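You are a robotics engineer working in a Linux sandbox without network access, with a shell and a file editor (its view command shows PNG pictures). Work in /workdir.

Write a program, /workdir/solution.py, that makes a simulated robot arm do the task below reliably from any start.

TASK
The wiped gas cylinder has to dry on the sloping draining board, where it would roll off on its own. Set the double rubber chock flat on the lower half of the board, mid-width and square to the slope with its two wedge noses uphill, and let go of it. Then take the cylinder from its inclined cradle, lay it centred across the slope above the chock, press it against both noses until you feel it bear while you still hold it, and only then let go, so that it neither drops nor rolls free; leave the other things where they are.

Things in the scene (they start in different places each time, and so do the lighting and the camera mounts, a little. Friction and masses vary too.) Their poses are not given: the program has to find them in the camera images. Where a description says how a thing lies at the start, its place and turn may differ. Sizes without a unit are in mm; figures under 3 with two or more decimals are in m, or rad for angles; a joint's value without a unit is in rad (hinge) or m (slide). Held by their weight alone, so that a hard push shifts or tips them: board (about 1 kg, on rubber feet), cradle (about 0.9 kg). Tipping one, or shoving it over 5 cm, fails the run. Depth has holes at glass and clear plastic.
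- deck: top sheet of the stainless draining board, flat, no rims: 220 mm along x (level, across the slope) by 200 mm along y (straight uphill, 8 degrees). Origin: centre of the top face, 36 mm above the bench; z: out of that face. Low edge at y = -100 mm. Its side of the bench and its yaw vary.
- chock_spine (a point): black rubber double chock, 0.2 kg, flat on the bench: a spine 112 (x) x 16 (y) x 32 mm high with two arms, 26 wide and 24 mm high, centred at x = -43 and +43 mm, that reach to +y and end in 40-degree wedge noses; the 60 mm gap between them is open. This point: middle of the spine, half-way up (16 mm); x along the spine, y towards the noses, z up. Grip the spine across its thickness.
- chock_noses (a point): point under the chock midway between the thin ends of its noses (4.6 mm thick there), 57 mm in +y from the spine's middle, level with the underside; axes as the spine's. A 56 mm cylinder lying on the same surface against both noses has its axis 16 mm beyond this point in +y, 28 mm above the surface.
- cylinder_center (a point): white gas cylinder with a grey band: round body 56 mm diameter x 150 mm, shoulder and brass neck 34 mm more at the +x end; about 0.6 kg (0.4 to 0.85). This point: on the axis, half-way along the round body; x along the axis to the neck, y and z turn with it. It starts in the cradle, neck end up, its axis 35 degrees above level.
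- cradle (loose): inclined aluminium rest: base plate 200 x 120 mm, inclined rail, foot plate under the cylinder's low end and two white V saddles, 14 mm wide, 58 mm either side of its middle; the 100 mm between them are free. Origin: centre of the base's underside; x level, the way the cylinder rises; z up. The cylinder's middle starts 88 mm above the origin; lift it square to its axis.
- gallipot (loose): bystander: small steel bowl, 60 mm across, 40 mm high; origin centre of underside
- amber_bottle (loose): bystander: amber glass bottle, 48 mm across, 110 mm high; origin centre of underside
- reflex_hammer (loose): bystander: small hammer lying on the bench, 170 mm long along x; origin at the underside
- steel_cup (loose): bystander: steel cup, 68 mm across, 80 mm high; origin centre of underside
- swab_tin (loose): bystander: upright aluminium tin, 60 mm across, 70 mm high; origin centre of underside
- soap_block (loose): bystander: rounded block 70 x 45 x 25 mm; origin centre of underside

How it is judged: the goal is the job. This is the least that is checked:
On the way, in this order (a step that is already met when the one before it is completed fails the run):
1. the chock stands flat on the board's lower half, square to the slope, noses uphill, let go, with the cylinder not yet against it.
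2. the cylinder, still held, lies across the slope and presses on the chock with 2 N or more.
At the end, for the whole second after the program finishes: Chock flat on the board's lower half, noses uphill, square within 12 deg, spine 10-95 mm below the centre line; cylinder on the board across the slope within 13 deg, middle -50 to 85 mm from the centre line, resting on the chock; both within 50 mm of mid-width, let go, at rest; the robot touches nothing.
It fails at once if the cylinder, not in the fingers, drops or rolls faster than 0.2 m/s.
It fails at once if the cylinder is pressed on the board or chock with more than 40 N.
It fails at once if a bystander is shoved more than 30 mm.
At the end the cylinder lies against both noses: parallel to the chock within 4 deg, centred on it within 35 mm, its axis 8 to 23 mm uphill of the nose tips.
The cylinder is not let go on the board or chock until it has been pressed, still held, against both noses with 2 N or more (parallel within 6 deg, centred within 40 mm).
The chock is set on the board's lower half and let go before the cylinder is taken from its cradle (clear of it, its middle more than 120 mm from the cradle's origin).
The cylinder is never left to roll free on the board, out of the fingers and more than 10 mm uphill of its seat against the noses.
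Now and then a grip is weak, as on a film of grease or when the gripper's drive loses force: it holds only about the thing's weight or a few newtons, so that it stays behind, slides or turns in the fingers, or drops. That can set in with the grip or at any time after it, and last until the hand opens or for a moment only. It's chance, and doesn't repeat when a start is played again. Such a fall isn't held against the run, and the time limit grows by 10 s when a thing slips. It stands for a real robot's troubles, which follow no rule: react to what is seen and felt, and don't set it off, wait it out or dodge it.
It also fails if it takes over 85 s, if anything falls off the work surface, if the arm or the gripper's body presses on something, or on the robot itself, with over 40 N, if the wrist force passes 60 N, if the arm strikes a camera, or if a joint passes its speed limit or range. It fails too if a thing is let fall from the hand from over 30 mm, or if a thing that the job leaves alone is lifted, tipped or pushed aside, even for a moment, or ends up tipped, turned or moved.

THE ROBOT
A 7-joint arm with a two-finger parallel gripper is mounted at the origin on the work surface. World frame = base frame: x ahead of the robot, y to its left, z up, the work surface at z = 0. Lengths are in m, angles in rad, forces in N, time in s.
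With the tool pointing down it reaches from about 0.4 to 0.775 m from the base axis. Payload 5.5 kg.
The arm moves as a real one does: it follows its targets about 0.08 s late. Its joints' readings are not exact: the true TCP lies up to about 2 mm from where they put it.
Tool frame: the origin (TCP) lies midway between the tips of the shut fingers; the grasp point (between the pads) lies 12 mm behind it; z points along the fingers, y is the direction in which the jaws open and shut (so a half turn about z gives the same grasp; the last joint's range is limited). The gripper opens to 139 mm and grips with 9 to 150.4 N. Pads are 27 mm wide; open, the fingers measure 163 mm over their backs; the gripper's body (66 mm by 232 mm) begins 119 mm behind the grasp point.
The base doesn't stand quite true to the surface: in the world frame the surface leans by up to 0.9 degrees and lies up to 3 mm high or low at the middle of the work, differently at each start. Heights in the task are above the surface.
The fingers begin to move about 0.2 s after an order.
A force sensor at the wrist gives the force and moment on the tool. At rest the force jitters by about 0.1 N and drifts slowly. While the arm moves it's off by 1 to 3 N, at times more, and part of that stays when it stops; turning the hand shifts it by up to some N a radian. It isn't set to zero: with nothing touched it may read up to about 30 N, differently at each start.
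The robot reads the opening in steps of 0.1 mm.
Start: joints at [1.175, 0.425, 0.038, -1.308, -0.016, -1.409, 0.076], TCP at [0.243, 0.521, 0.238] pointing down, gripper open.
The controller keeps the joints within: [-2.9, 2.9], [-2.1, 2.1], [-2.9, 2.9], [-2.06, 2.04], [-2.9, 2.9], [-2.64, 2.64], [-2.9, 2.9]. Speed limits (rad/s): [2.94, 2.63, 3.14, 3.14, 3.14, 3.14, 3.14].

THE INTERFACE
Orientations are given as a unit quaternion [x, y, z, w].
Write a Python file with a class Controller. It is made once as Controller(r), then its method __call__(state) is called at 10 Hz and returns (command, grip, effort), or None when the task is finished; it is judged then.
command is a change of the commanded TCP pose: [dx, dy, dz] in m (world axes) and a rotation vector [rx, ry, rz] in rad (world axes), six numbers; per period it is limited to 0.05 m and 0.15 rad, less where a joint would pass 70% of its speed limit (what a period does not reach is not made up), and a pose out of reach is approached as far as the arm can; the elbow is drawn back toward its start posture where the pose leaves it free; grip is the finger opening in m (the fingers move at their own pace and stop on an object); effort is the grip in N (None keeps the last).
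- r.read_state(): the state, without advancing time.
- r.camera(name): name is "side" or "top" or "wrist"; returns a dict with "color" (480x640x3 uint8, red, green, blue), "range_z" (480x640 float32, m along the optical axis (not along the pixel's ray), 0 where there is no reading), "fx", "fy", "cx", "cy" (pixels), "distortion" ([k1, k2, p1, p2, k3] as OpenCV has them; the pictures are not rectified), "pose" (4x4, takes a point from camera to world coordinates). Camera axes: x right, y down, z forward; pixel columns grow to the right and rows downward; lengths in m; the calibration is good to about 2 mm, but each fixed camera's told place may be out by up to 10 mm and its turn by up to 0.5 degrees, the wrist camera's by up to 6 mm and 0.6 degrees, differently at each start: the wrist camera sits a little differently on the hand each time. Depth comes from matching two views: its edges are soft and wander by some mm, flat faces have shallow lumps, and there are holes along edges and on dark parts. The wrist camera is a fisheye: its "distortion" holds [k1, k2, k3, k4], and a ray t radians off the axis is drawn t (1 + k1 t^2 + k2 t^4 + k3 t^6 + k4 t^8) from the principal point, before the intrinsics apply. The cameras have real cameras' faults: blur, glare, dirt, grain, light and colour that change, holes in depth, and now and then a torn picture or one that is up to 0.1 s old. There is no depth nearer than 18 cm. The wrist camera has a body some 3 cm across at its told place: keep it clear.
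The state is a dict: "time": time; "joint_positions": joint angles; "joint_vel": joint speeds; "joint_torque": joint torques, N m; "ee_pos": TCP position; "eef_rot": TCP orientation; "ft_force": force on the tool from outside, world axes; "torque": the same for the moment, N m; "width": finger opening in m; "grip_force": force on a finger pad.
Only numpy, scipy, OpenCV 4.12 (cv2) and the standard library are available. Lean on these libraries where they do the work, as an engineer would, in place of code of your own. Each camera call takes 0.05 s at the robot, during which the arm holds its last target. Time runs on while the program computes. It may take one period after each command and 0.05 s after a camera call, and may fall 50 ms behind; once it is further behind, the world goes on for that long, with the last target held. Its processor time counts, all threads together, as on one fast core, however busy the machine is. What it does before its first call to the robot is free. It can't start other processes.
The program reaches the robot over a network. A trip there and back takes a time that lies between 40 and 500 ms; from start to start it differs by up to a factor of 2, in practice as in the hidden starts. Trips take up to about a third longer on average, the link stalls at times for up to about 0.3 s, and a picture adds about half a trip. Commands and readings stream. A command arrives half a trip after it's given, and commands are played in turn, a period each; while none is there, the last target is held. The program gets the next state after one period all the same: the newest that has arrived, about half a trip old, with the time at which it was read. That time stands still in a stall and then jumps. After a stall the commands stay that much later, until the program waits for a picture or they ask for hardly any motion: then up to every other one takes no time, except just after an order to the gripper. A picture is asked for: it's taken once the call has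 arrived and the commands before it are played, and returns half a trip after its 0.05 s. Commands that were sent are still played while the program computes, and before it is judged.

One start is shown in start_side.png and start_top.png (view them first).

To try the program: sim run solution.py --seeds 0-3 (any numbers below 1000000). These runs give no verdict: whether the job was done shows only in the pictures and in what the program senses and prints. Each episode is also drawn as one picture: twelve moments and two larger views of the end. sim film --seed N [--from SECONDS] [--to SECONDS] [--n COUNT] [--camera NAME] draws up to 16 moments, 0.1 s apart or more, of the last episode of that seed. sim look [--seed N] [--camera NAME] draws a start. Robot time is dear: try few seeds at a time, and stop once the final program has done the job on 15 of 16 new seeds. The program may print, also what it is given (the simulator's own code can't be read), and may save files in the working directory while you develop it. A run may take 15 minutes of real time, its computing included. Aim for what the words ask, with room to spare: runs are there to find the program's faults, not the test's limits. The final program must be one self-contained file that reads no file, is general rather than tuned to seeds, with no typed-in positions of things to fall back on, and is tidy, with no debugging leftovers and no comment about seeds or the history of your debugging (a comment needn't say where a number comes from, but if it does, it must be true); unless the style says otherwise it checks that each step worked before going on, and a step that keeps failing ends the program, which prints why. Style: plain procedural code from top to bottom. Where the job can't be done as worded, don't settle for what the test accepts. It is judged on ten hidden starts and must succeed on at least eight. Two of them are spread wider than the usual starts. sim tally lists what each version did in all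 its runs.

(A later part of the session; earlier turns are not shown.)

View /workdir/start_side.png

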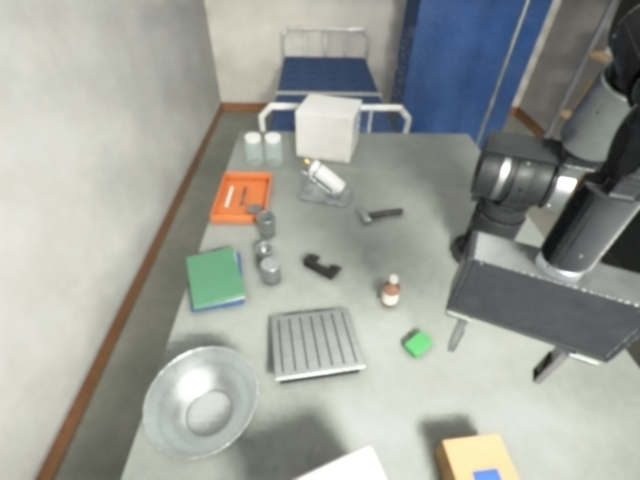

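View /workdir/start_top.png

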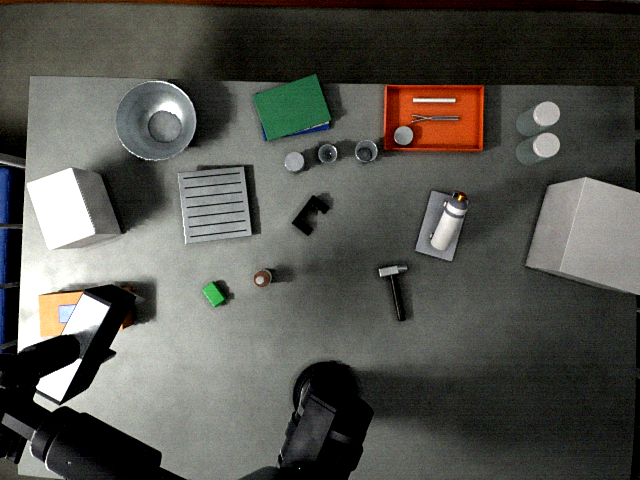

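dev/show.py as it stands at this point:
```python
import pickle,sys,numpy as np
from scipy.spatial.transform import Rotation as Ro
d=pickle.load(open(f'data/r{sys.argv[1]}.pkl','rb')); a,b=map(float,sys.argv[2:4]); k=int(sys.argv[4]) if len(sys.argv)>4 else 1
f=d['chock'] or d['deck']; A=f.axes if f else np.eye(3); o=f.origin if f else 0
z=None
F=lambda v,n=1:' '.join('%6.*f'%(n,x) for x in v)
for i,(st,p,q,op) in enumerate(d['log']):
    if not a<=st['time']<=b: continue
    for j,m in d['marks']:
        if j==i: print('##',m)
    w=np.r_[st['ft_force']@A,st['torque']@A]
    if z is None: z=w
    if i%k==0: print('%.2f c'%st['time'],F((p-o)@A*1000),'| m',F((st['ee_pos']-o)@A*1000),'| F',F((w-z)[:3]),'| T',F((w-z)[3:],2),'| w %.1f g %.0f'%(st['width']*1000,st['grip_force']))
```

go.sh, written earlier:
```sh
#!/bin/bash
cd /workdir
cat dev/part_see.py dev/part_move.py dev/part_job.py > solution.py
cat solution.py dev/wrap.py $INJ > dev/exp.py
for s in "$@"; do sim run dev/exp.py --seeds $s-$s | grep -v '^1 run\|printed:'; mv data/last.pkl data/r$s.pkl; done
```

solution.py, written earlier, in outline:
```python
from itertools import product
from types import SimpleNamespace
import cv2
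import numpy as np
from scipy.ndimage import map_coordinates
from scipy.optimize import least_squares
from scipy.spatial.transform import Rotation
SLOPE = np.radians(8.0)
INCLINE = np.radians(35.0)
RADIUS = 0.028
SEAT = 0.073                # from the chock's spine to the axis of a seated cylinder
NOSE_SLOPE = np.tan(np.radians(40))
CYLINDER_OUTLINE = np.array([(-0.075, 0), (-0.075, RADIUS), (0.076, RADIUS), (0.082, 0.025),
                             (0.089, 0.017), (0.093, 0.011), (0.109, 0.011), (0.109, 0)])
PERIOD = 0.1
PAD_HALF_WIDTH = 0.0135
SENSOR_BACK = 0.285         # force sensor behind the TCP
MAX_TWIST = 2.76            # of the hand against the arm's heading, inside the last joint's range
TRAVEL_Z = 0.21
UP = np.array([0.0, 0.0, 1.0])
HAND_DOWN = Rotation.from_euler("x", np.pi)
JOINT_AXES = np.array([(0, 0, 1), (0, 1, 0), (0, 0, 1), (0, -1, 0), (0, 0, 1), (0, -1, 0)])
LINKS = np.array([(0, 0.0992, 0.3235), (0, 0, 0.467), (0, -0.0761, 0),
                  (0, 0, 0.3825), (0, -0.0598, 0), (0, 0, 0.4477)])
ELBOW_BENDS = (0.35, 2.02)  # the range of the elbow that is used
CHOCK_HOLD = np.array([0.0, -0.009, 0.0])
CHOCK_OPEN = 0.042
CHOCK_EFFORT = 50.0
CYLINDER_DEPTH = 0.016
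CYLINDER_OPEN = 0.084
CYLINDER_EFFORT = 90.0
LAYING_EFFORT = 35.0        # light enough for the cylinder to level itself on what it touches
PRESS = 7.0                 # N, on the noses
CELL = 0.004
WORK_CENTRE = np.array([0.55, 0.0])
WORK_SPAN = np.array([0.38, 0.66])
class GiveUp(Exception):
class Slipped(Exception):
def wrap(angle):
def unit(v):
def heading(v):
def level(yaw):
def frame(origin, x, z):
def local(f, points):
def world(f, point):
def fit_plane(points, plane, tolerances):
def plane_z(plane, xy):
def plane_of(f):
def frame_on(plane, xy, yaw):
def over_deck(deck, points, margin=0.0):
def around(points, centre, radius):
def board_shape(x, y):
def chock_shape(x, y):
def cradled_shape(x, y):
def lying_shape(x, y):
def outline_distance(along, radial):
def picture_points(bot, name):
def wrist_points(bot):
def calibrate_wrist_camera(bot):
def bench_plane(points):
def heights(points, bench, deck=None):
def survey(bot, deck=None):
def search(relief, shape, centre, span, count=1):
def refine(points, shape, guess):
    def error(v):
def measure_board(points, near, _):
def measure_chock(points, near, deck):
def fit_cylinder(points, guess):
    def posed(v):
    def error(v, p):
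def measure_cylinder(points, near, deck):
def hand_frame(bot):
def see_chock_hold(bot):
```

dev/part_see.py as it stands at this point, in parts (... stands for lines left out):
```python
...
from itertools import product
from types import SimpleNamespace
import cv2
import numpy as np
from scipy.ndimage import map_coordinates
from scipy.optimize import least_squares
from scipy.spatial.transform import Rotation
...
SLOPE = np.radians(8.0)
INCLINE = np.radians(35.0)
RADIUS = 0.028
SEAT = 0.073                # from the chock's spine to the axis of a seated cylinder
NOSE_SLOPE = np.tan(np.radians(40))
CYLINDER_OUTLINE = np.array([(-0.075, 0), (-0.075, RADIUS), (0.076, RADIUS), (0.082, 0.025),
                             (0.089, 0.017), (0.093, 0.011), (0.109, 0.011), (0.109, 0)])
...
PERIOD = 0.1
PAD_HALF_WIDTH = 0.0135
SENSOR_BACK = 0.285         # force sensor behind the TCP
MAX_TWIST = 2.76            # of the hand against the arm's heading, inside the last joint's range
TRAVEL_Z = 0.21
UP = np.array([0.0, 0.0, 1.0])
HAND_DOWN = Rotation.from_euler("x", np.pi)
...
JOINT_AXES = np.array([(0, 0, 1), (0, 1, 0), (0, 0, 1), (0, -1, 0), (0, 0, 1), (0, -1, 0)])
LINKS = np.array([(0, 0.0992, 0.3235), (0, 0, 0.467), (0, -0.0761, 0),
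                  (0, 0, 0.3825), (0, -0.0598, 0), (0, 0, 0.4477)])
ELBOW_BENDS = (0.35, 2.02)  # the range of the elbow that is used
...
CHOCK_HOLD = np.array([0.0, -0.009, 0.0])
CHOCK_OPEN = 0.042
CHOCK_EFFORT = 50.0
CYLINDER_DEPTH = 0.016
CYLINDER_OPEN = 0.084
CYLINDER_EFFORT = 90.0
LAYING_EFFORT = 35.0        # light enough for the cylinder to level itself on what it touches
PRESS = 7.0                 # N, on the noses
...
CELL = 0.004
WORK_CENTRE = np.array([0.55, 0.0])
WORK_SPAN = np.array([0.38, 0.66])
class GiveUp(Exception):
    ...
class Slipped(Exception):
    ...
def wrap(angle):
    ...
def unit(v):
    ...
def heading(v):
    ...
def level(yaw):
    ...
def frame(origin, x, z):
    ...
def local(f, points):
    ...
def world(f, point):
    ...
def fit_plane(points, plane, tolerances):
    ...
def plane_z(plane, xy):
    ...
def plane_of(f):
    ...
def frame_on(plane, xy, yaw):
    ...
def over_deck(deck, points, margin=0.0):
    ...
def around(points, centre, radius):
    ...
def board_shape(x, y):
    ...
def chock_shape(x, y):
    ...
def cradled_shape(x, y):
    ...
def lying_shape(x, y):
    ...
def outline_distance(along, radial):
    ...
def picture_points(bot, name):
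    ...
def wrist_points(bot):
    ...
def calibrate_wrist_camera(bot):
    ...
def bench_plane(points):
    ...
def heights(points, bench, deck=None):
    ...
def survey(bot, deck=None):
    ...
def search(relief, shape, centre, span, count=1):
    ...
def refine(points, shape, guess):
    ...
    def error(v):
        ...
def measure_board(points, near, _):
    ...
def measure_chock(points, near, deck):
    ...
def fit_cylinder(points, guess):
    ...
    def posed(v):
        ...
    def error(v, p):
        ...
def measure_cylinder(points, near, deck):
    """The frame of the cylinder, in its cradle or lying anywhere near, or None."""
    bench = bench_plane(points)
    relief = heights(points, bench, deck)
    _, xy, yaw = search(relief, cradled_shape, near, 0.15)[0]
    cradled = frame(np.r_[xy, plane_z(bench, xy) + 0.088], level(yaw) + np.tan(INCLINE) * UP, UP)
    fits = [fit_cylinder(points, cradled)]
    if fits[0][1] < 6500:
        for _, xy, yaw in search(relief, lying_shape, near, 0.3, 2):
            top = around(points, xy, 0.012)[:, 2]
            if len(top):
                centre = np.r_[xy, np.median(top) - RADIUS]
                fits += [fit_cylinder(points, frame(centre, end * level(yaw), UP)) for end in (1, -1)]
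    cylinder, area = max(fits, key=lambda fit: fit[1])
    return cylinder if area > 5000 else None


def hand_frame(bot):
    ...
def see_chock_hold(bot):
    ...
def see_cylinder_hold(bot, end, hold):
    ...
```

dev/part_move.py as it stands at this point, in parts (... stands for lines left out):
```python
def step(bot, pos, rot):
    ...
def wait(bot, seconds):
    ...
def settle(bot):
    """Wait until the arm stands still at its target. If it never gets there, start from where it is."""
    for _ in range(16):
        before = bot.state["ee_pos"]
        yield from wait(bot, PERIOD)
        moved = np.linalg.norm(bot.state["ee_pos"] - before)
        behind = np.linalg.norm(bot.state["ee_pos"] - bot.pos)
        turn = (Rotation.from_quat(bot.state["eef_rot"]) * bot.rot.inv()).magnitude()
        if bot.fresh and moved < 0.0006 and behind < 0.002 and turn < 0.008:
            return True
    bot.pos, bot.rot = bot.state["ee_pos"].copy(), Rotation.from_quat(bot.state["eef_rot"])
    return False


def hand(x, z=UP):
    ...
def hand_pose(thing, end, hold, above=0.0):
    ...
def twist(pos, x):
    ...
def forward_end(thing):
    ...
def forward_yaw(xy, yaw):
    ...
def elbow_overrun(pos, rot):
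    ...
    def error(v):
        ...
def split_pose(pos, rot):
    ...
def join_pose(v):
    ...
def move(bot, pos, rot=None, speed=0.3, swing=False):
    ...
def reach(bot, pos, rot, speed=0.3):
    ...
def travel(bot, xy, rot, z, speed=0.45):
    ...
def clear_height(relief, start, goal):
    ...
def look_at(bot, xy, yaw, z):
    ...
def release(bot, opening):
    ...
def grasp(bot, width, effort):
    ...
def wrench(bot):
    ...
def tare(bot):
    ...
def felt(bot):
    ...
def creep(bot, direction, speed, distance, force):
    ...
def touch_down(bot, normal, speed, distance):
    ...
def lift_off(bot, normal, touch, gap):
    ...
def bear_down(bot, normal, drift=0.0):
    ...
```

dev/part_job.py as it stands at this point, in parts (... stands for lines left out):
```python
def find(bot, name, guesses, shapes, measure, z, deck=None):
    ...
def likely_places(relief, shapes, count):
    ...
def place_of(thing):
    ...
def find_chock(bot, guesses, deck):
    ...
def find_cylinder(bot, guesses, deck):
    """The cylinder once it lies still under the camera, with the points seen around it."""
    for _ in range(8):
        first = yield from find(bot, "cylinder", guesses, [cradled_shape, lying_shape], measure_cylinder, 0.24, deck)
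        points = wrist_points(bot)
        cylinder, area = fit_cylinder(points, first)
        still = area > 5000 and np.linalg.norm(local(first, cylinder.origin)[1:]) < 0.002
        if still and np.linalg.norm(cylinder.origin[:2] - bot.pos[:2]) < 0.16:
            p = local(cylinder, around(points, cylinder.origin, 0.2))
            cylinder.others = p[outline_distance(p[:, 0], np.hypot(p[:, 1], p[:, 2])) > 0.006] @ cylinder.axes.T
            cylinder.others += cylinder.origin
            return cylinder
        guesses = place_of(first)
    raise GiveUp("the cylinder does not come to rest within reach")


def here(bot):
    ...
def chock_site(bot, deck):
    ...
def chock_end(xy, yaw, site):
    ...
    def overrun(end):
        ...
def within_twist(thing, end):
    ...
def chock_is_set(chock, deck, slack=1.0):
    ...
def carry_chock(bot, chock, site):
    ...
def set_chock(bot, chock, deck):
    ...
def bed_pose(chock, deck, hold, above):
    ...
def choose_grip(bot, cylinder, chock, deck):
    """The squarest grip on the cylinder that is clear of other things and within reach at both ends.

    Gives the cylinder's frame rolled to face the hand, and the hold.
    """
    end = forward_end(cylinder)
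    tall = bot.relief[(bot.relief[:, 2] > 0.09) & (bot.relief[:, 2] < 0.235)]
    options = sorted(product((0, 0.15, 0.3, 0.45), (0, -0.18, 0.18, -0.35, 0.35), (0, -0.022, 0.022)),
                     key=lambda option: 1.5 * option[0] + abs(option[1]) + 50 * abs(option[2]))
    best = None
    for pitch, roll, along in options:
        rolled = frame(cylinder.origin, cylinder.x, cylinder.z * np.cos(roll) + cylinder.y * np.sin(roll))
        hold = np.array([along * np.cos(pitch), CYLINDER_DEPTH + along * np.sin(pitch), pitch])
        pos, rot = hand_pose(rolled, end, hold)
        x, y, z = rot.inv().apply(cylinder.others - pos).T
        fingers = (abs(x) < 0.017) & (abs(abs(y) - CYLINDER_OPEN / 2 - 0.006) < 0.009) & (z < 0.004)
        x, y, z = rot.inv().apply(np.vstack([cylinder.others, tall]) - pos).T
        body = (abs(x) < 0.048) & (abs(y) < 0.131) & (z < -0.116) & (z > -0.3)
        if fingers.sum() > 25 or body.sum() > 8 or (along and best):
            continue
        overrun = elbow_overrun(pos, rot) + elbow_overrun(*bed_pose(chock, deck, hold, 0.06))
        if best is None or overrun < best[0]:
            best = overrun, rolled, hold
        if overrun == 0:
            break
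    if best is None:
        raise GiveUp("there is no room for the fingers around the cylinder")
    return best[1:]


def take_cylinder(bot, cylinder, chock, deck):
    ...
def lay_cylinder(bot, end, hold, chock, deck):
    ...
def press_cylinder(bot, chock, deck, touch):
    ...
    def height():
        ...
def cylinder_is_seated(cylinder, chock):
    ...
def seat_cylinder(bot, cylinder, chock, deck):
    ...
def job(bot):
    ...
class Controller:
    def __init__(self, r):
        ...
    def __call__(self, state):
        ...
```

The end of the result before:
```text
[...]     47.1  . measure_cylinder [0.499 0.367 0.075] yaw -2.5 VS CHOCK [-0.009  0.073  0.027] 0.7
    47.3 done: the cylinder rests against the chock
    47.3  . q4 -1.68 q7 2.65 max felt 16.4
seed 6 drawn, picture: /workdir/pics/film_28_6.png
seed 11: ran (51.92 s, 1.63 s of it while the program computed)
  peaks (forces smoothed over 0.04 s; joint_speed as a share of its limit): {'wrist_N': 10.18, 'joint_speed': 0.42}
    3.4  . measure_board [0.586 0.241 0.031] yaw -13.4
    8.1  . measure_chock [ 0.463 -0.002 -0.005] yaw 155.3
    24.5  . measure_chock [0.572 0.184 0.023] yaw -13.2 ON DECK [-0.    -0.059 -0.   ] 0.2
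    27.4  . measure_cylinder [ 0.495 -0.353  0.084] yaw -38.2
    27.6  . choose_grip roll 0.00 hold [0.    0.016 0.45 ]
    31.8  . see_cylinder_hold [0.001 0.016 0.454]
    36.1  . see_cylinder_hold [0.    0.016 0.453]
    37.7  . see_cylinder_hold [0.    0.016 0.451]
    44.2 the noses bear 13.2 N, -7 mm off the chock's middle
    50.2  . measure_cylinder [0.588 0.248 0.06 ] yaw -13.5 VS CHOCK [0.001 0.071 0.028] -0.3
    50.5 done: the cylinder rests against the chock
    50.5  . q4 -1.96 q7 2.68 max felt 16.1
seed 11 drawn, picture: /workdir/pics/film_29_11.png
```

```bash
cd /workdir; cat > dev/off.py <<'E'
import pickle,sys; sys.path.insert(0,'.')
import solution; from solution import *
np.set_printoptions(precision=3,suppress=True,linewidth=200)
class R:
    def camera(s,n): return s.sh[2]
    def read_state(s): return s.sh[1]
def load(seed):
    d=pickle.load(open(f'data/r{seed}.pkl','rb')); r=R(); bot=SimpleNamespace(r=r,rays={},camera_shift=np.zeros(3))
    def P(i):
        r.sh=d['shots'][i]; bot.state=r.sh[1]; bot.rot=Rotation.from_quat(bot.state['eef_rot']); return wrist_points(bot)
    P(0); calibrate_wrist_camera(bot)
    return d,bot,P
E
cat > dev/t10.py <<'E'
from off import *
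ims=[]
for seed,t in ((6,25.2),(11,27.4),(7,26.9)):
    d,bot,P=load(seed); i=int(np.argmin([abs(s[1]['time']-t) for s in d['shots']]))
    p=P(i); c=measure_cylinder(p,bot.state['ee_pos'][:2],d['deck']); q=local(c,p)
    im=np.full((500,1000,3),255,np.uint8)
    for m,col in((abs(q[:,0])<0.06,(200,200,0)),(abs(q[:,0])<0.017,(0,0,0))):
        m=m&(abs(q[:,1])<0.06)&(q[:,2]>-0.085)&(q[:,2]<.035); im[(150-q[m,2]*4000).astype(int),(250+q[m,1]*4000).astype(int)]=col
    m=(abs(q[:,0])<0.12)&(abs(q[:,1])<0.06)&(q[:,2]>-0.025)&(abs(q[:,1])>0.032); im[(250+q[m,0]*2000).astype(int),(750+q[m,1]*2000).astype(int)]=0
    ims.append(im)
cv2.imwrite('pics/f.png',np.vstack(ims))
d,bot,P=load(7); p=P(-1); c=measure_cylinder(p,bot.state['ee_pos'][:2],d['deck'])
for e in(1,-1): f,a=fit_cylinder(p,frame(c.origin,e*c.x,UP)); print(f.origin,f.x,a)
for st,p,q,_ in d['log'][:50:2]: print('%.1f'%st['time'],st['joint_positions'],p*1000,(st['ee_pos']-p)*1000,np.degrees((Rotation.from_quat(st['eef_rot'])*Rotation.from_quat(q).inv()).as_rotvec()))
E
python3 dev/t10.py
```

View /workdir/pics/f.png

```text
[ 0.525 -0.343  0.065] [ 0.993 -0.117  0.004] 9750
[ 0.535 -0.344  0.065] [-0.993  0.116 -0.001] 9050
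0.0 [ 1.175  0.425  0.038 -1.308 -0.016 -1.409  0.076] [245.62  519.846 238.113] [-3.026  1.393 -0.006] [0.    0.    0.245]
1.4 [ 1.173  0.425  0.038 -1.308 -0.016 -1.409  0.076] [268.32 508.7  238.16] [-25.065  12.388   0.053] [ 0.015 -0.004  2.064]
1.6 [ 1.15   0.426  0.028 -1.305 -0.012 -1.409  0.064] [309.213 485.318 238.247] [-50.374  28.824   0.936] [ 0.133 -0.052  4.309]
1.8 [ 1.09   0.432  0.007 -1.298 -0.003 -1.41   0.039] [362.476 447.525 238.368] [-66.298  46.254   0.445] [ 0.077 -0.059  5.947]
2.0 [ 1.003  0.44  -0.021 -1.289  0.009 -1.412  0.002] [421.307 393.455 238.516] [-74.777  66.954   0.295] [ 0.061 -0.064  7.367]
2.2 [ 0.892  0.45  -0.054 -1.277  0.023 -1.414 -0.044] [478.407 322.736 238.684] [-73.946  88.516   0.27 ] [ 0.049 -0.078  8.456]
2.4 [ 0.761  0.46  -0.09  -1.265  0.04  -1.417 -0.096] [526.823 237.22  238.865] [-63.97  108.069   0.214] [ 0.03  -0.087  9.195]
2.6 [ 0.615  0.471 -0.125 -1.253  0.057 -1.42  -0.153] [561.004 141.087 239.054] [-46.482 122.58    0.176] [ 0.007 -0.092  9.583]
2.8 [ 0.461  0.482 -0.159 -1.242  0.073 -1.423 -0.208] [577.773  40.32  239.242] [-24.852 130.619   0.12 ] [-0.022 -0.09   9.6  ]
3.0 [ 0.305  0.491 -0.188 -1.232  0.088 -1.425 -0.262] [576.919 -58.303 239.423] [ -2.58  131.533   0.098] [-0.038 -0.084  9.313]
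3.2 [ 0.147  0.498 -0.215 -1.225  0.102 -1.427 -0.316] [ 561.205 -148.37   239.591] [ 17.139 122.02    0.143] [-0.059 -0.077  8.66 ]
3.4 [-0.004  0.504 -0.235 -1.219  0.113 -1.429 -0.366] [ 535.793 -224.796  239.739] [ 30.505 104.805   0.167] [-0.077 -0.061  7.635]
3.6 [-0.143  0.509 -0.25  -1.215  0.121 -1.431 -0.411] [ 507.28  -284.255  239.86 ] [35.479 83.083  0.202] [-0.088 -0.045  6.272]
3.8 [-0.261  0.511 -0.257 -1.213  0.125 -1.432 -0.446] [ 482.595 -324.986  239.947] [31.441 58.838  0.25 ] [-0.095 -0.03   4.562]
4.0 [-0.355  0.511 -0.258 -1.212  0.125 -1.432 -0.47 ] [ 467.981 -345.993  239.994] [18.928 32.995  0.276] [-0.094 -0.018  2.449]
4.2 [-0.416  0.511 -0.25  -1.213  0.121 -1.432 -0.482] [ 465.987 -348.713  240.   ] [ 2.75   8.525 -0.29 ] [-0.06   0.031  0.291]
4.4 [-0.438  0.504 -0.231 -1.218  0.112 -1.432 -0.481] [ 465.987 -348.713  240.   ] [-1.675  3.738  0.044] [ 0.026  0.029 -0.06 ]
4.6 [-0.446  0.497 -0.211 -1.224  0.101 -1.43  -0.474] [ 465.987 -348.713  240.   ] [-0.382  5.415  0.546] [ 0.02  -0.034  0.127]
4.8 [-0.457  0.492 -0.193 -1.229  0.092 -1.429 -0.467] [ 465.987 -348.713  240.   ] [-0.748  4.762  0.367] [-0.002 -0.024  0.054]
5.0 [-0.467  0.487 -0.176 -1.234  0.083 -1.427 -0.461] [ 465.987 -348.713  240.   ] [-0.942  4.383  0.361] [-0.01 -0.03  0.01]
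5.2 [-0.477  0.482 -0.16  -1.238  0.075 -1.426 -0.455] [ 465.987 -348.713  240.   ] [-0.964  4.298  0.375] [-0.014 -0.035 -0.   ]
5.4 [-0.485  0.478 -0.145 -1.242  0.068 -1.425 -0.45 ] [ 465.987 -348.713  240.   ] [-0.962  4.282  0.365] [-0.014 -0.035 -0.002]
5.6 [-0.493  0.474 -0.132 -1.246  0.061 -1.425 -0.445] [ 465.987 -348.713  240.   ] [-0.959  4.28   0.368] [-0.015 -0.035 -0.002]
5.8 [-0.501  0.471 -0.119 -1.249  0.055 -1.424 -0.44 ] [ 466.469 -341.943  240.151] [-1.435 -2.488  0.22 ] [ 0.    -0.    -0.725]
6.5 [-0.507  0.468 -0.107 -1.253  0.048 -1.423 -0.438] [ 476.65  -323.409  238.526] [-11.599 -20.78    1.58 ] [-0.029  0.036 -5.907]
```

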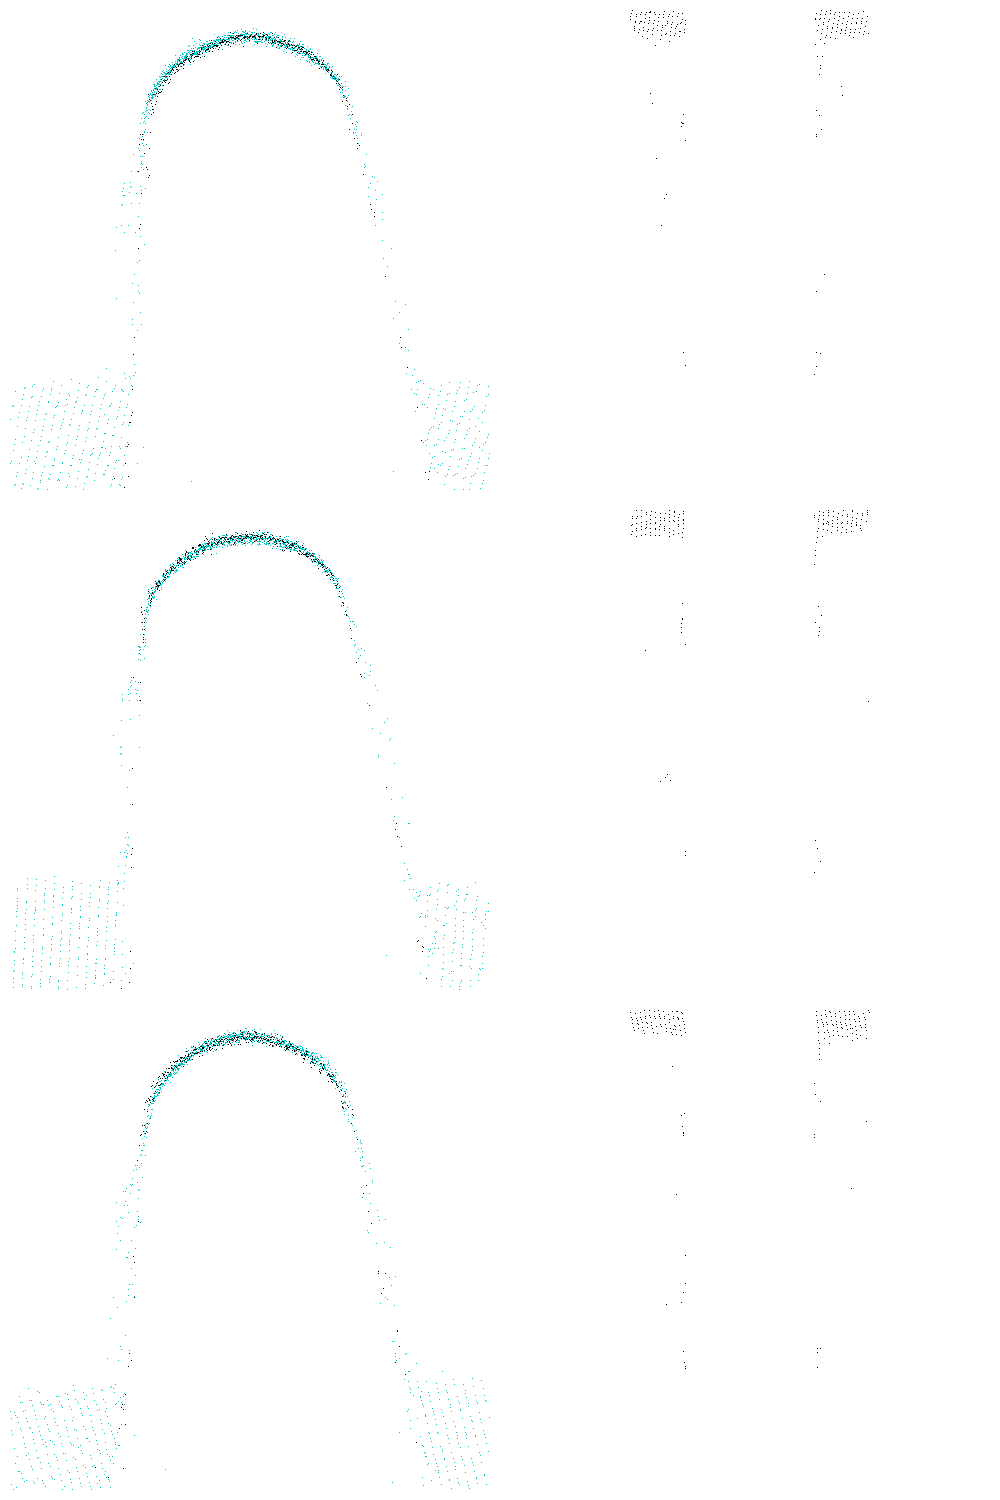

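```bash
cd /workdir; cat > dev/ed.py <<'E'
def sub(s,a,b):
    assert s.count(a)==1,(s.count(a),a); return s.replace(a,b)
def between(s,a,b,new):
    i=s.index(a); j=s.index(b,i); return s[:i]+new+s[j:]
E
python3 - <<'E'
import sys; sys.path.insert(0,'dev')
from ed import *
s=open('dev/part_see.py').read()
s=sub(s,"    if fits[0][1] < 6500:\n","    if fits[0][1] < 6500 or fits[0][0].x[2] < 0.4:\n")
open('dev/part_see.py','w').write(s)
s=open('dev/part_move.py').read()
s=between(s,"    for _ in range(16):\n        before = bot.state[\"ee_pos\"]","    bot.pos, bot.rot = bot.state",'''    still = 0
    for _ in range(25):
        before = bot.state["ee_pos"]
        yield from wait(bot, PERIOD)
        if not bot.fresh:
            continue
        still = still + 1 if np.linalg.norm(bot.state["ee_pos"] - before) < 0.0006 else 0
        behind = np.linalg.norm(bot.state["ee_pos"] - bot.pos)
        turn = (Rotation.from_quat(bot.state["eef_rot"]) * bot.rot.inv()).magnitude()
        if still and behind < 0.002 and turn < 0.008:
            return True
        if still == 7:
            break
''')
open('dev/part_move.py','w').write(s)
s=open('dev/part_job.py').read()
s=sub(s,"rot.inv().apply(np.vstack([cylinder.others, tall]) - pos).T","rot.inv().apply(tall - pos).T")
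s=sub(s,"body.sum() > 8","body.sum() > 15")
s=sub(s,'''            p = local(cylinder, around(points, cylinder.origin, 0.2))
            cylinder.others = p[outline_distance(p[:, 0], np.hypot(p[:, 1], p[:, 2])) > 0.006] @ cylinder.axes.T
            cylinder.others += cylinder.origin
''','''            near = points[np.linalg.norm(points - cylinder.origin, axis=1) < 0.11]
            x, y, z = local(cylinder, near).T
            cylinder.others = near[outline_distance(x, np.hypot(y, z)) > 0.006]
''')
open('dev/part_job.py','w').write(s)
E
dev/go.sh 6 11 4 5 10 12
```

```text
seed 6: ran (49.25 s, 2.14 s of it while the program computed)
  peaks (forces smoothed over 0.04 s; joint_speed as a share of its limit): {'wrist_N': 13.15, 'joint_speed': 0.53}
    2.9  . measure_board [0.507 0.355 0.045] yaw -3.2
    5.0  . measure_chock [0.522 0.147 0.008] yaw -172.2
    20.8  . measure_chock [0.504 0.297 0.038] yaw -3.1 ON DECK [-0.    -0.058  0.001] 0.0
    25.2  . measure_cylinder [ 0.546 -0.283  0.095] yaw -12.7
    25.5  . choose_grip roll -0.18 hold [0.    0.016 0.   ]
    29.7  . see_cylinder_hold [-0.002  0.017 -0.001]
    34.2  . see_cylinder_hold [-0.002  0.017 -0.001]
    35.7  . see_cylinder_hold [-0.002  0.017 -0.005]
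    41.8 the noses bear 12.3 N, 0 mm off the chock's middle
    47.2  . measure_cylinder [0.507 0.366 0.075] yaw -3.1 VS CHOCK [-0.001  0.074  0.027] -0.1
    47.8 done: the cylinder rests against the chock
    47.8  . q4 -1.95 q7 2.65 max felt 14.6
seed 6 drawn, picture: /workdir/pics/film_30_6.png
seed 11: ran (51.75 s, 2.11 s of it while the program computed)
  peaks (forces smoothed over 0.04 s; joint_speed as a share of its limit): {'wrist_N': 10.22, 'joint_speed': 0.42}
    3.4  . measure_board [0.586 0.241 0.031] yaw -13.4
    8.1  . measure_chock [ 0.463 -0.002 -0.005] yaw 155.2
    24.3  . measure_chock [0.572 0.184 0.023] yaw -13.4 ON DECK [-0.001 -0.059 -0.   ] -0.0
    27.2  . measure_cylinder [ 0.495 -0.353  0.085] yaw -38.0
    27.4  . choose_grip roll -0.18 hold [0.    0.016 0.15 ]
    31.9  . see_cylinder_hold [0.002 0.016 0.155]
    36.3  . see_cylinder_hold [0.002 0.016 0.156]
    37.9  . see_cylinder_hold [0.002 0.015 0.157]
    44.6 the noses bear 13.2 N, -6 mm off the chock's middle
    49.7  . measure_cylinder [0.587 0.248 0.06 ] yaw -13.6 VS CHOCK [-0.     0.07   0.028] -0.2
    50.3 done: the cylinder rests against the chock
    50.3  . q4 -1.98 q7 2.67 max felt 15.0
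seed 11 drawn, picture: /workdir/pics/film_31_11.png
seed 4: ran (58.23 s, 2.34 s of it while the program computed)
  peaks (forces smoothed over 0.04 s; joint_speed as a share of its limit): {'wrist_N': 13.72, 'joint_speed': 0.49}
    3.3  . measure_board [0.529 0.394 0.036] yaw -11.4
    5.8  . measure_chock [ 0.566  0.1   -0.001] yaw -77.9
    19.7  . measure_chock [0.519 0.338 0.028] yaw -11.2 ON DECK [ 0.001 -0.057 -0.   ] 0.2
    22.9  . measure_cylinder [ 0.564 -0.32   0.088] yaw -28.5
    23.1  . choose_grip roll -0.18 hold [0.    0.016 0.   ]
    27.0  . grip force 49.10392105579376 weak True
    27.3  . grip force 90.00090479850769 weak False
    27.8  . see_cylinder_hold [0.001 0.01  0.001]
    27.8 the grip on the cylinder is weak: putting it back
    33.0  . measure_cylinder [ 0.56  -0.316  0.088] yaw -28.7
    33.3  . choose_grip roll -0.18 hold [0.    0.016 0.   ]
    38.1  . see_cylinder_hold [0.003 0.015 0.003]
    42.8  . see_cylinder_hold [0.003 0.015 0.001]
    44.4  . see_cylinder_hold [0.003 0.015 0.001]
    51.0 the noses bear 11.1 N, -3 mm off the chock's middle
    56.1  . measure_cylinder [0.531 0.403 0.065] yaw -11.0 VS CHOCK [-0.002  0.071  0.027] 0.2
    56.8 done: the cylinder rests against the chock
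    56.8  . q4 -2.02 q7 1.66 max felt 14.3
seed 4 drawn, picture: /workdir/pics/film_32_4.png
seed 5: ran (51.94 s, 2.11 s of it while the program computed)
  peaks (forces smoothed over 0.04 s; joint_speed as a share of its limit): {'wrist_N': 10.55, 'joint_speed': 0.44}
    5.0  . settle RESYNC
    5.2  . measure_board [ 0.536 -0.349  0.031] yaw -6.2
    9.0  . measure_chock [0.531 0.108 0.   ] yaw -94.2
    23.8  . measure_chock [ 0.53  -0.407  0.022] yaw -6.1 ON DECK [ 0.001 -0.058  0.   ] 0.1
    27.2  . measure_cylinder [0.543 0.369 0.091] yaw -8.7
    27.5  . choose_grip roll -0.00 hold [0.    0.016 0.   ]
    32.1  . see_cylinder_hold [ 0.002  0.015 -0.004]
    36.8  . see_cylinder_hold [ 0.002  0.015 -0.004]
    38.5  . see_cylinder_hold [ 0.002  0.015 -0.003]
    44.8 the noses bear 9.0 N, -0 mm off the chock's middle
    49.9  . measure_cylinder [ 0.537 -0.341  0.06 ] yaw -6.3 VS CHOCK [-0.     0.071  0.027] -0.2
    50.5 done: the cylinder rests against the chock
    50.5  . q4 -1.89 q7 2.08 max felt 16.5
seed 5 drawn, picture: /workdir/pics/film_33_5.png
seed 10: ran (46.76 s, 1.99 s of it while the program computed)
  peaks (forces smoothed over 0.04 s; joint_speed as a share of its limit): {'wrist_N': 8.73, 'joint_speed': 0.43}
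    3.3  . measure_board [0.616 0.235 0.036] yaw -9.5
    5.6  . measure_chock [ 0.445  0.003 -0.001] yaw -42.7
    18.6  . measure_chock [0.606 0.18  0.028] yaw -9.2 ON DECK [-0.    -0.057  0.   ] 0.3
    21.6  . measure_cylinder [ 0.474 -0.365  0.086] yaw 14.1
    21.9  . choose_grip roll -0.00 hold [0.    0.016 0.   ]
    26.3  . see_cylinder_hold [ 0.001  0.016 -0.005]
    30.8  . see_cylinder_hold [ 0.001  0.015 -0.006]
    32.3  . see_cylinder_hold [ 0.001  0.016 -0.007]
    39.2 the noses bear 10.3 N, -8 mm off the chock's middle
    44.7  . measure_cylinder [0.617 0.246 0.066] yaw -9.0 VS CHOCK [0.    0.071 0.027] 0.2
    45.3 done: the cylinder rests against the chock
    45.3  . q4 -1.93 q7 1.82 max felt 13.2
seed 10 drawn, picture: /workdir/pics/film_34_10.png
seed 12: ran (56.34 s, 2.23 s of it while the program computed)
  peaks (forces smoothed over 0.04 s; joint_speed as a share of its limit): {'wrist_N': 10.48, 'joint_speed': 0.47}
    4.3  . measure_board [ 0.606 -0.285  0.047] yaw -9.3
    7.1  . measure_chock [ 0.469 -0.078  0.007] yaw 89.3
    10.6  . grip force 37.48403549194336 weak True
    11.2 the chock slipped from the fingers
    11.2  . grip force 0.0 weak False
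    14.2  . measure_chock [ 0.467 -0.077  0.007] yaw 89.4
    14.2 the chock is not in its place yet
    28.4  . measure_chock [ 0.596 -0.339  0.039] yaw -9.9 ON DECK [-0.001 -0.056  0.   ] -0.5
    31.4  . measure_cylinder [0.645 0.256 0.094] yaw -33.6
    31.7  . choose_grip roll 0.00 hold [0.    0.016 0.   ]
    36.2  . see_cylinder_hold [-0.002  0.016  0.002]
    40.1  . see_cylinder_hold [-0.003  0.016 -0.   ]
    41.6  . see_cylinder_hold [-0.002  0.016  0.   ]
    48.5 the noses bear 9.7 N, 7 mm off the chock's middle
    54.2  . measure_cylinder [ 0.607 -0.273  0.076] yaw -10.4 VS CHOCK [-0.001  0.072  0.027] -0.5
    54.9 done: the cylinder rests against the chock
    54.9  . q4 -1.91 q7 1.81 max felt 14.7
seed 12 drawn, picture: /workdir/pics/film_35_12.png
```

```bash
cd /workdir; python3 dev/show.py 4 26 31.5;python3 dev/show.py 12 10 11.4; sim film --seed 4 --from 25.5 --to 33 --n 8 --camera wrist; sim tally | tail -5
```

```text
26.02 c  181.0 -623.2  137.3 | m  180.9 -623.1  136.7 | F    0.0    0.0    0.0 | T   0.00   0.00   0.00 | w 84.1 g 0
26.12 c  181.0 -623.2  137.3 | m  181.1 -623.1  137.4 | F   -0.1    0.0    0.1 | T   0.00  -0.01  -0.00 | w 84.1 g 0
## > grasp
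26.22 c  181.0 -623.2  137.3 | m  181.3 -622.9  137.6 | F   -0.1    0.0   -0.4 | T  -0.00  -0.01   0.00 | w 84.1 g 0
26.32 c  181.0 -623.2  137.3 | m  181.3 -622.7  137.6 | F    0.1    0.0   -0.4 | T   0.01  -0.02   0.01 | w 84.1 g 0
26.42 c  181.0 -623.2  137.3 | m  181.2 -622.8  137.6 | F    0.0   -0.2   -0.4 | T  -0.00  -0.01  -0.00 | w 84.1 g 0
26.52 c  181.0 -623.2  137.3 | m  181.2 -622.9  137.6 | F   -0.1   -0.3   -0.6 | T  -0.00  -0.01  -0.00 | w 83.7 g 0
26.62 c  181.0 -623.2  137.3 | m  181.1 -622.9  137.6 | F    0.1   -0.1   -0.6 | T  -0.00  -0.01  -0.00 | w 63.7 g 0
26.72 c  181.0 -623.2  137.3 | m  181.1 -623.1  137.6 | F    2.2   -1.0   -5.5 | T  -0.15   0.39  -0.08 | w 54.9 g 90
26.82 c  180.2 -622.8  138.5 | m  181.1 -623.1  137.6 | F    1.6   -1.9   -5.5 | T  -0.25   0.44  -0.17 | w 54.9 g 90
26.92 c  178.3 -621.8  141.2 | m  181.1 -623.0  137.6 | F    1.7   -1.5   -5.4 | T  -0.19   0.40  -0.14 | w 54.9 g 90
## 27.0  . grip force 49.10392105579376 weak True
27.02 c  176.1 -620.6  144.5 | m  180.7 -622.8  137.6 | F    2.3   -1.9   -5.3 | T  -0.28   0.26  -0.21 | w 55.3 g 49
27.12 c  174.1 -619.6  147.2 | m  179.8 -622.3  138.8 | F    1.8   -1.3   -5.5 | T  -0.23   0.22  -0.16 | w 55.5 g 48
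27.22 c  173.3 -619.2  148.3 | m  178.0 -621.6  142.4 | F    2.5   -1.6   -4.3 | T  -0.40   0.20  -0.33 | w 55.5 g 48
## > settle
## 27.3  . grip force 90.00090479850769 weak False
27.32 c  173.3 -619.2  148.3 | m  175.6 -619.8  146.1 | F    0.7   -0.6   -6.9 | T  -0.03   0.88  -0.14 | w 55.1 g 90
27.42 c  173.3 -619.2  148.3 | m  174.2 -618.7  148.8 | F   -0.4   -0.9   -6.9 | T   0.00   1.00  -0.13 | w 55.1 g 90
27.52 c  173.3 -619.2  148.3 | m  173.8 -618.4  149.4 | F    0.0   -1.2   -7.1 | T  -0.01   1.05  -0.16 | w 55.1 g 90
## 27.8  . see_cylinder_hold [0.001 0.01  0.001]
## 27.8 the grip on the cylinder is weak: putting it back
27.62 c  173.9 -619.8  147.2 | m  173.8 -618.4  149.4 | F    0.2   -1.4   -6.8 | T  -0.02   1.00  -0.16 | w 55.1 g 90
27.97 c  174.8 -621.0  145.2 | m  173.4 -618.7  148.6 | F    2.3   -1.5   -4.3 | T  -0.16   0.10  -0.16 | w 55.1 g 90
28.07 c  175.3 -621.6  144.1 | m  173.5 -618.8  148.2 | F    2.2   -0.8   -4.0 | T  -0.10   0.02  -0.12 | w 55.1 g 90
## > settle
28.17 c  175.3 -621.6  144.1 | m  174.2 -619.5  146.7 | F    2.0   -0.9   -4.3 | T  -0.13   0.01  -0.12 | w 55.1 g 90
28.27 c  175.3 -621.6  144.1 | m  174.9 -620.6  144.5 | F    3.0   -1.5   -4.1 | T  -0.19   0.01  -0.12 | w 55.1 g 90
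28.37 c  175.3 -621.6  144.1 | m  175.0 -621.1  143.2 | F    1.9    0.6   -0.7 | T   0.10  -0.37   0.30 | w 55.1 g 90
## > touch_down
## > tare
28.47 c  175.3 -621.6  144.1 | m  175.0 -621.0  143.2 | F    1.0    0.2   -2.7 | T   0.04   0.14   0.15 | w 55.1 g 90
28.57 c  175.3 -621.6  144.1 | m  175.0 -621.0  143.2 | F    0.9   -0.4   -3.7 | T  -0.05   0.32   0.07 | w 55.1 g 90
28.67 c  175.3 -621.6  144.1 | m  175.0 -621.0  143.2 | F    0.1   -0.3   -5.7 | T   0.11   0.80   0.07 | w 55.1 g 90
## > creep
28.77 c  175.4 -621.6  143.9 | m  175.1 -621.0  143.4 | F   -0.0   -0.7   -6.6 | T   0.04   1.02  -0.07 | w 55.1 g 90
28.87 c  175.6 -621.7  143.7 | m  175.2 -621.2  143.8 | F    0.2   -1.1   -6.7 | T  -0.03   1.01  -0.15 | w 55.1 g 90
28.97 c  175.7 -621.8  143.5 | m  175.3 -621.2  143.9 | F   -0.1   -1.2   -6.8 | T  -0.02   1.03  -0.16 | w 55.1 g 90
29.07 c  175.8 -621.9  143.3 | m  175.4 -621.3  144.0 | F   -0.1   -1.0   -7.0 | T  -0.01   1.04  -0.14 | w 55.1 g 90
29.17 c  176.0 -621.9  143.1 | m  175.7 -621.4  144.3 | F   -0.3   -0.4   -6.5 | T   0.08   1.03  -0.08 | w 55.1 g 90
29.27 c  176.1 -622.0  142.9 | m  176.0 -621.5  144.4 | F   -0.5   -0.2   -6.5 | T   0.22   1.07  -0.01 | w 55.1 g 90
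29.37 c  175.7 -621.8  143.5 | m  176.2 -621.5  144.3 | F   -0.7    1.7   -4.2 | T   0.50   0.79   0.26 | w 55.1 g 90
## > release
29.47 c  175.7 -621.8  143.5 | m  176.3 -621.7  143.9 | F   -0.3    1.9   -4.0 | T   0.50   0.67   0.30 | w 55.1 g 90
29.57 c  175.7 -621.8  143.5 | m  176.4 -621.8  143.7 | F   -3.8   -0.4    0.2 | T  -0.11   0.66  -0.15 | w 55.1 g 90
29.67 c  175.7 -621.8  143.5 | m  176.3 -621.8  143.7 | F   -1.7   -0.9   -1.3 | T  -0.18   0.48  -0.12 | w 55.1 g 90
29.77 c  175.7 -621.8  143.5 | m  176.3 -621.7  143.7 | F   -1.4    0.6   -1.1 | T   0.18   0.46   0.17 | w 55.5 g 21
29.87 c  175.7 -621.8  143.5 | m  176.4 -621.7  143.7 | F   -0.1    0.1   -0.4 | T   0.02   0.01   0.01 | w 74.9 g 0
29.97 c  173.5 -621.4  146.4 | m  176.3 -621.8  143.7 | F   -0.1   -0.3   -0.5 | T  -0.01  -0.00  -0.00 | w 82.9 g 0
30.07 c  168.0 -620.4  153.8 | m  176.2 -621.9  143.7 | F   -0.1   -0.2   -0.5 | T   0.00  -0.00  -0.01 | w 83.9 g 0
30.17 c  160.8 -619.0  163.4 | m  175.4 -621.7  144.3 | F    0.6   -0.5   -0.8 | T   0.01  -0.01   0.01 | w 83.9 g 0
30.27 c  153.7 -617.7  173.0 | m  171.5 -621.0  148.0 | F    0.7    0.4   -2.4 | T   0.01   0.02   0.01 | w 84.1 g 0
30.37 c  148.2 -616.7  180.4 | m  165.1 -620.0  156.9 | F   -0.3    1.6   -3.2 | T  -0.01   0.01  -0.00 | w 84.1 g 0
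30.47 c  146.0 -616.3  183.3 | m  158.4 -618.6  168.6 | F    1.3    0.6   -0.9 | T  -0.01  -0.03  -0.01 | w 84.1 g 0
## > travel
30.57 c  145.9 -615.8  187.0 | m  152.4 -617.2  178.8 | F    0.5   -0.6    1.0 | T  -0.00  -0.05  -0.00 | w 84.1 g 0
30.67 c  145.8 -614.4  196.9 | m  148.5 -616.2  184.9 | F   -0.2    0.3    0.8 | T  -0.01  -0.06   0.00 | w 84.1 g 0
30.77 c  145.6 -612.5  210.8 | m  146.0 -615.4  185.9 | F   -0.2   -0.2    0.1 | T   0.01   0.05   0.00 | w 84.1 g 0
30.87 c  145.4 -610.2  226.8 | m  144.3 -614.6  188.3 | F   -0.5    0.0   -1.6 | T  -0.00   0.10  -0.02 | w 84.1 g 0
30.97 c  145.2 -608.0  242.8 | m  143.9 -613.4  198.5 | F    0.1    0.4   -2.8 | T  -0.02   0.07  -0.01 | w 84.1 g 0
31.07 c  145.1 -606.1  256.7 | m  144.3 -611.2  214.0 | F   -1.2    0.8   -1.5 | T  -0.01  -0.00  -0.00 | w 84.1 g 0
31.17 c  144.9 -604.7  266.5 | m  144.6 -608.7  231.1 | F    1.1    0.7    0.9 | T   0.00  -0.04   0.01 | w 84.1 g 0
31.27 c  144.9 -604.2  270.3 | m  144.8 -606.3  247.1 | F    0.2   -1.1    0.9 | T   0.00  -0.06   0.01 | w 84.1 g 0
31.37 c  143.3 -603.5  271.0 | m  145.0 -604.5  260.1 | F   -0.2   -0.3   -0.1 | T  -0.01  -0.08   0.01 | w 84.1 g 0
31.47 c  139.1 -601.7  273.0 | m  145.2 -603.5  268.3 | F   -0.1    0.6    0.8 | T  -0.01  -0.11   0.01 | w 84.1 g 0
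## > grasp
10.04 c -170.7  230.0  -54.5 | m -171.2  229.9  -55.0 | F    0.0    0.0    0.0 | T   0.00   0.00   0.00 | w 42.0 g 0
10.14 c -170.7  230.0  -54.5 | m -171.5  229.9  -54.9 | F   -0.4    0.1   -0.7 | T   0.00   0.04  -0.00 | w 42.0 g 0
10.24 c -170.7  230.0  -54.5 | m -171.0  230.0  -54.5 | F    0.2    0.0   -0.8 | T  -0.01   0.01  -0.00 | w 42.0 g 0
10.34 c -170.7  230.0  -54.5 | m -170.4  230.1  -54.1 | F    0.1    0.2   -0.7 | T  -0.01   0.01  -0.00 | w 39.9 g 0
10.44 c -170.7  230.0  -54.5 | m -170.1  230.1  -54.1 | F    5.9    1.6   -2.6 | T   0.33  -1.16   0.13 | w 17.2 g 1
10.54 c -170.7  230.3  -52.7 | m -170.1  230.1  -54.1 | F   -3.2    2.7    9.6 | T   0.29   0.84  -0.11 | w 15.6 g 50
## 10.6  . grip force 37.48403549194336 weak True
10.64 c -170.7  230.9  -48.6 | m -170.1  230.1  -54.2 | F   -0.2    0.3   -0.4 | T   0.05  -0.02  -0.02 | w 15.7 g 37
10.74 c -170.7  231.5  -44.5 | m -170.3  230.2  -53.8 | F    0.3   -0.8   -1.6 | T   0.04  -0.18   0.04 | w 16.0 g 13
10.84 c -170.7  231.8  -42.7 | m -171.3  230.3  -51.8 | F    0.5   -0.4   -2.6 | T   0.03  -0.12   0.04 | w 15.8 g 13
## > travel
10.94 c -170.7  232.4  -38.5 | m -171.3  231.0  -47.3 | F   -1.3    0.0   -1.8 | T  -0.02   0.16  -0.01 | w 15.8 g 13
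11.04 c -170.6  233.9  -27.8 | m -170.3  231.7  -43.2 | F   -0.1   -0.1   -1.1 | T  -0.03   0.09  -0.01 | w 15.7 g 13
11.14 c -170.4  235.9  -13.2 | m -170.4  232.1  -40.2 | F    1.3   -0.1   -2.0 | T   0.03  -0.20   0.04 | w 15.4 g 13
## 11.2 the chock slipped from the fingers
## > release
## 11.2  . grip force 0.0 weak False
11.24 c -170.4  235.9  -13.2 | m -171.5  233.0  -33.7 | F   -0.4   -0.1   -1.5 | T  -0.00   0.02   0.01 | w 5.1 g 0
11.34 c -170.4  235.9  -13.2 | m -171.5  235.2  -20.8 | F   -1.6    0.8   -2.1 | T   0.02   0.10   0.01 | w 0.7 g 0
picture: /workdir/pics/part_1_4.png
version 5, dev/exp.py: 2 runs, on seeds 0-1; peak wrist force 10 N, highest fall 0 mm, largest shift of a thing to be left alone 3 mm
version 6, dev/exp.py: 5 runs, on seeds 2-3,6,8-9; peak wrist force 24 N, highest fall 0 mm, largest shift of a thing to be left alone 5 mm
version 7, dev/exp.py: 4 runs, on seeds 6-7,9,11; peak wrist force 12 N, highest fall 0 mm, largest shift of a thing to be left alone 3 mm
version 8, dev/exp.py: 6 runs, on seeds 4-6,10-12; peak wrist force 14 N, highest fall 0 mm, largest shift of a thing to be left alone 8 mm
The program as it stands hasn't run.
```

View /workdir/pics/part_1_4.png

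```bash
cd /workdir; sim tally
```

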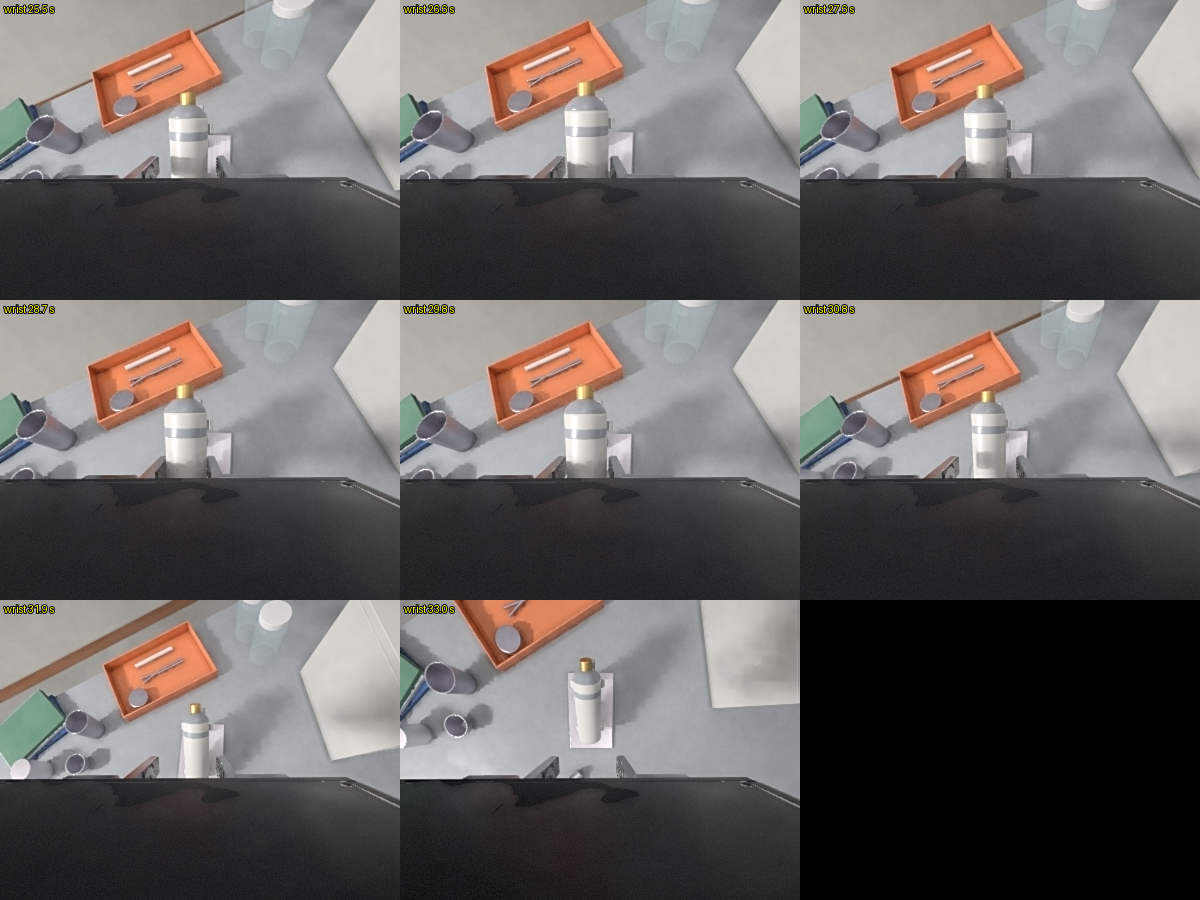

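```text
version 1, dev/dump.py: 1 runs, on seeds 0; peak wrist force 0 N, highest fall 0 mm, largest shift of a thing to be left alone 0 mm
version 2, dev/dump.py: 11 runs, on seeds 1-11; peak wrist force 0 N, highest fall 0 mm, largest shift of a thing to be left alone 0 mm
version 3, dev/look.py: 4 runs, on seeds 2,8-9,11; peak wrist force 3 N, highest fall 0 mm, largest shift of a thing to be left alone 0 mm
version 4, dev/exp.py: 2 runs, on seeds 0-1; peak wrist force 39 N, highest fall 0 mm, largest shift of a thing to be left alone 0 mm
version 5, dev/exp.py: 2 runs, on seeds 0-1; peak wrist force 10 N, highest fall 0 mm, largest shift of a thing to be left alone 3 mm
version 6, dev/exp.py: 5 runs, on seeds 2-3,6,8-9; peak wrist force 24 N, highest fall 0 mm, largest shift of a thing to be left alone 5 mm
version 7, dev/exp.py: 4 runs, on seeds 6-7,9,11; peak wrist force 12 N, highest fall 0 mm, largest shift of a thing to be left alone 3 mm
version 8, dev/exp.py: 6 runs, on seeds 4-6,10-12; peak wrist force 14 N, highest fall 0 mm, largest shift of a thing to be left alone 8 mm
The program as it stands hasn't run.
```

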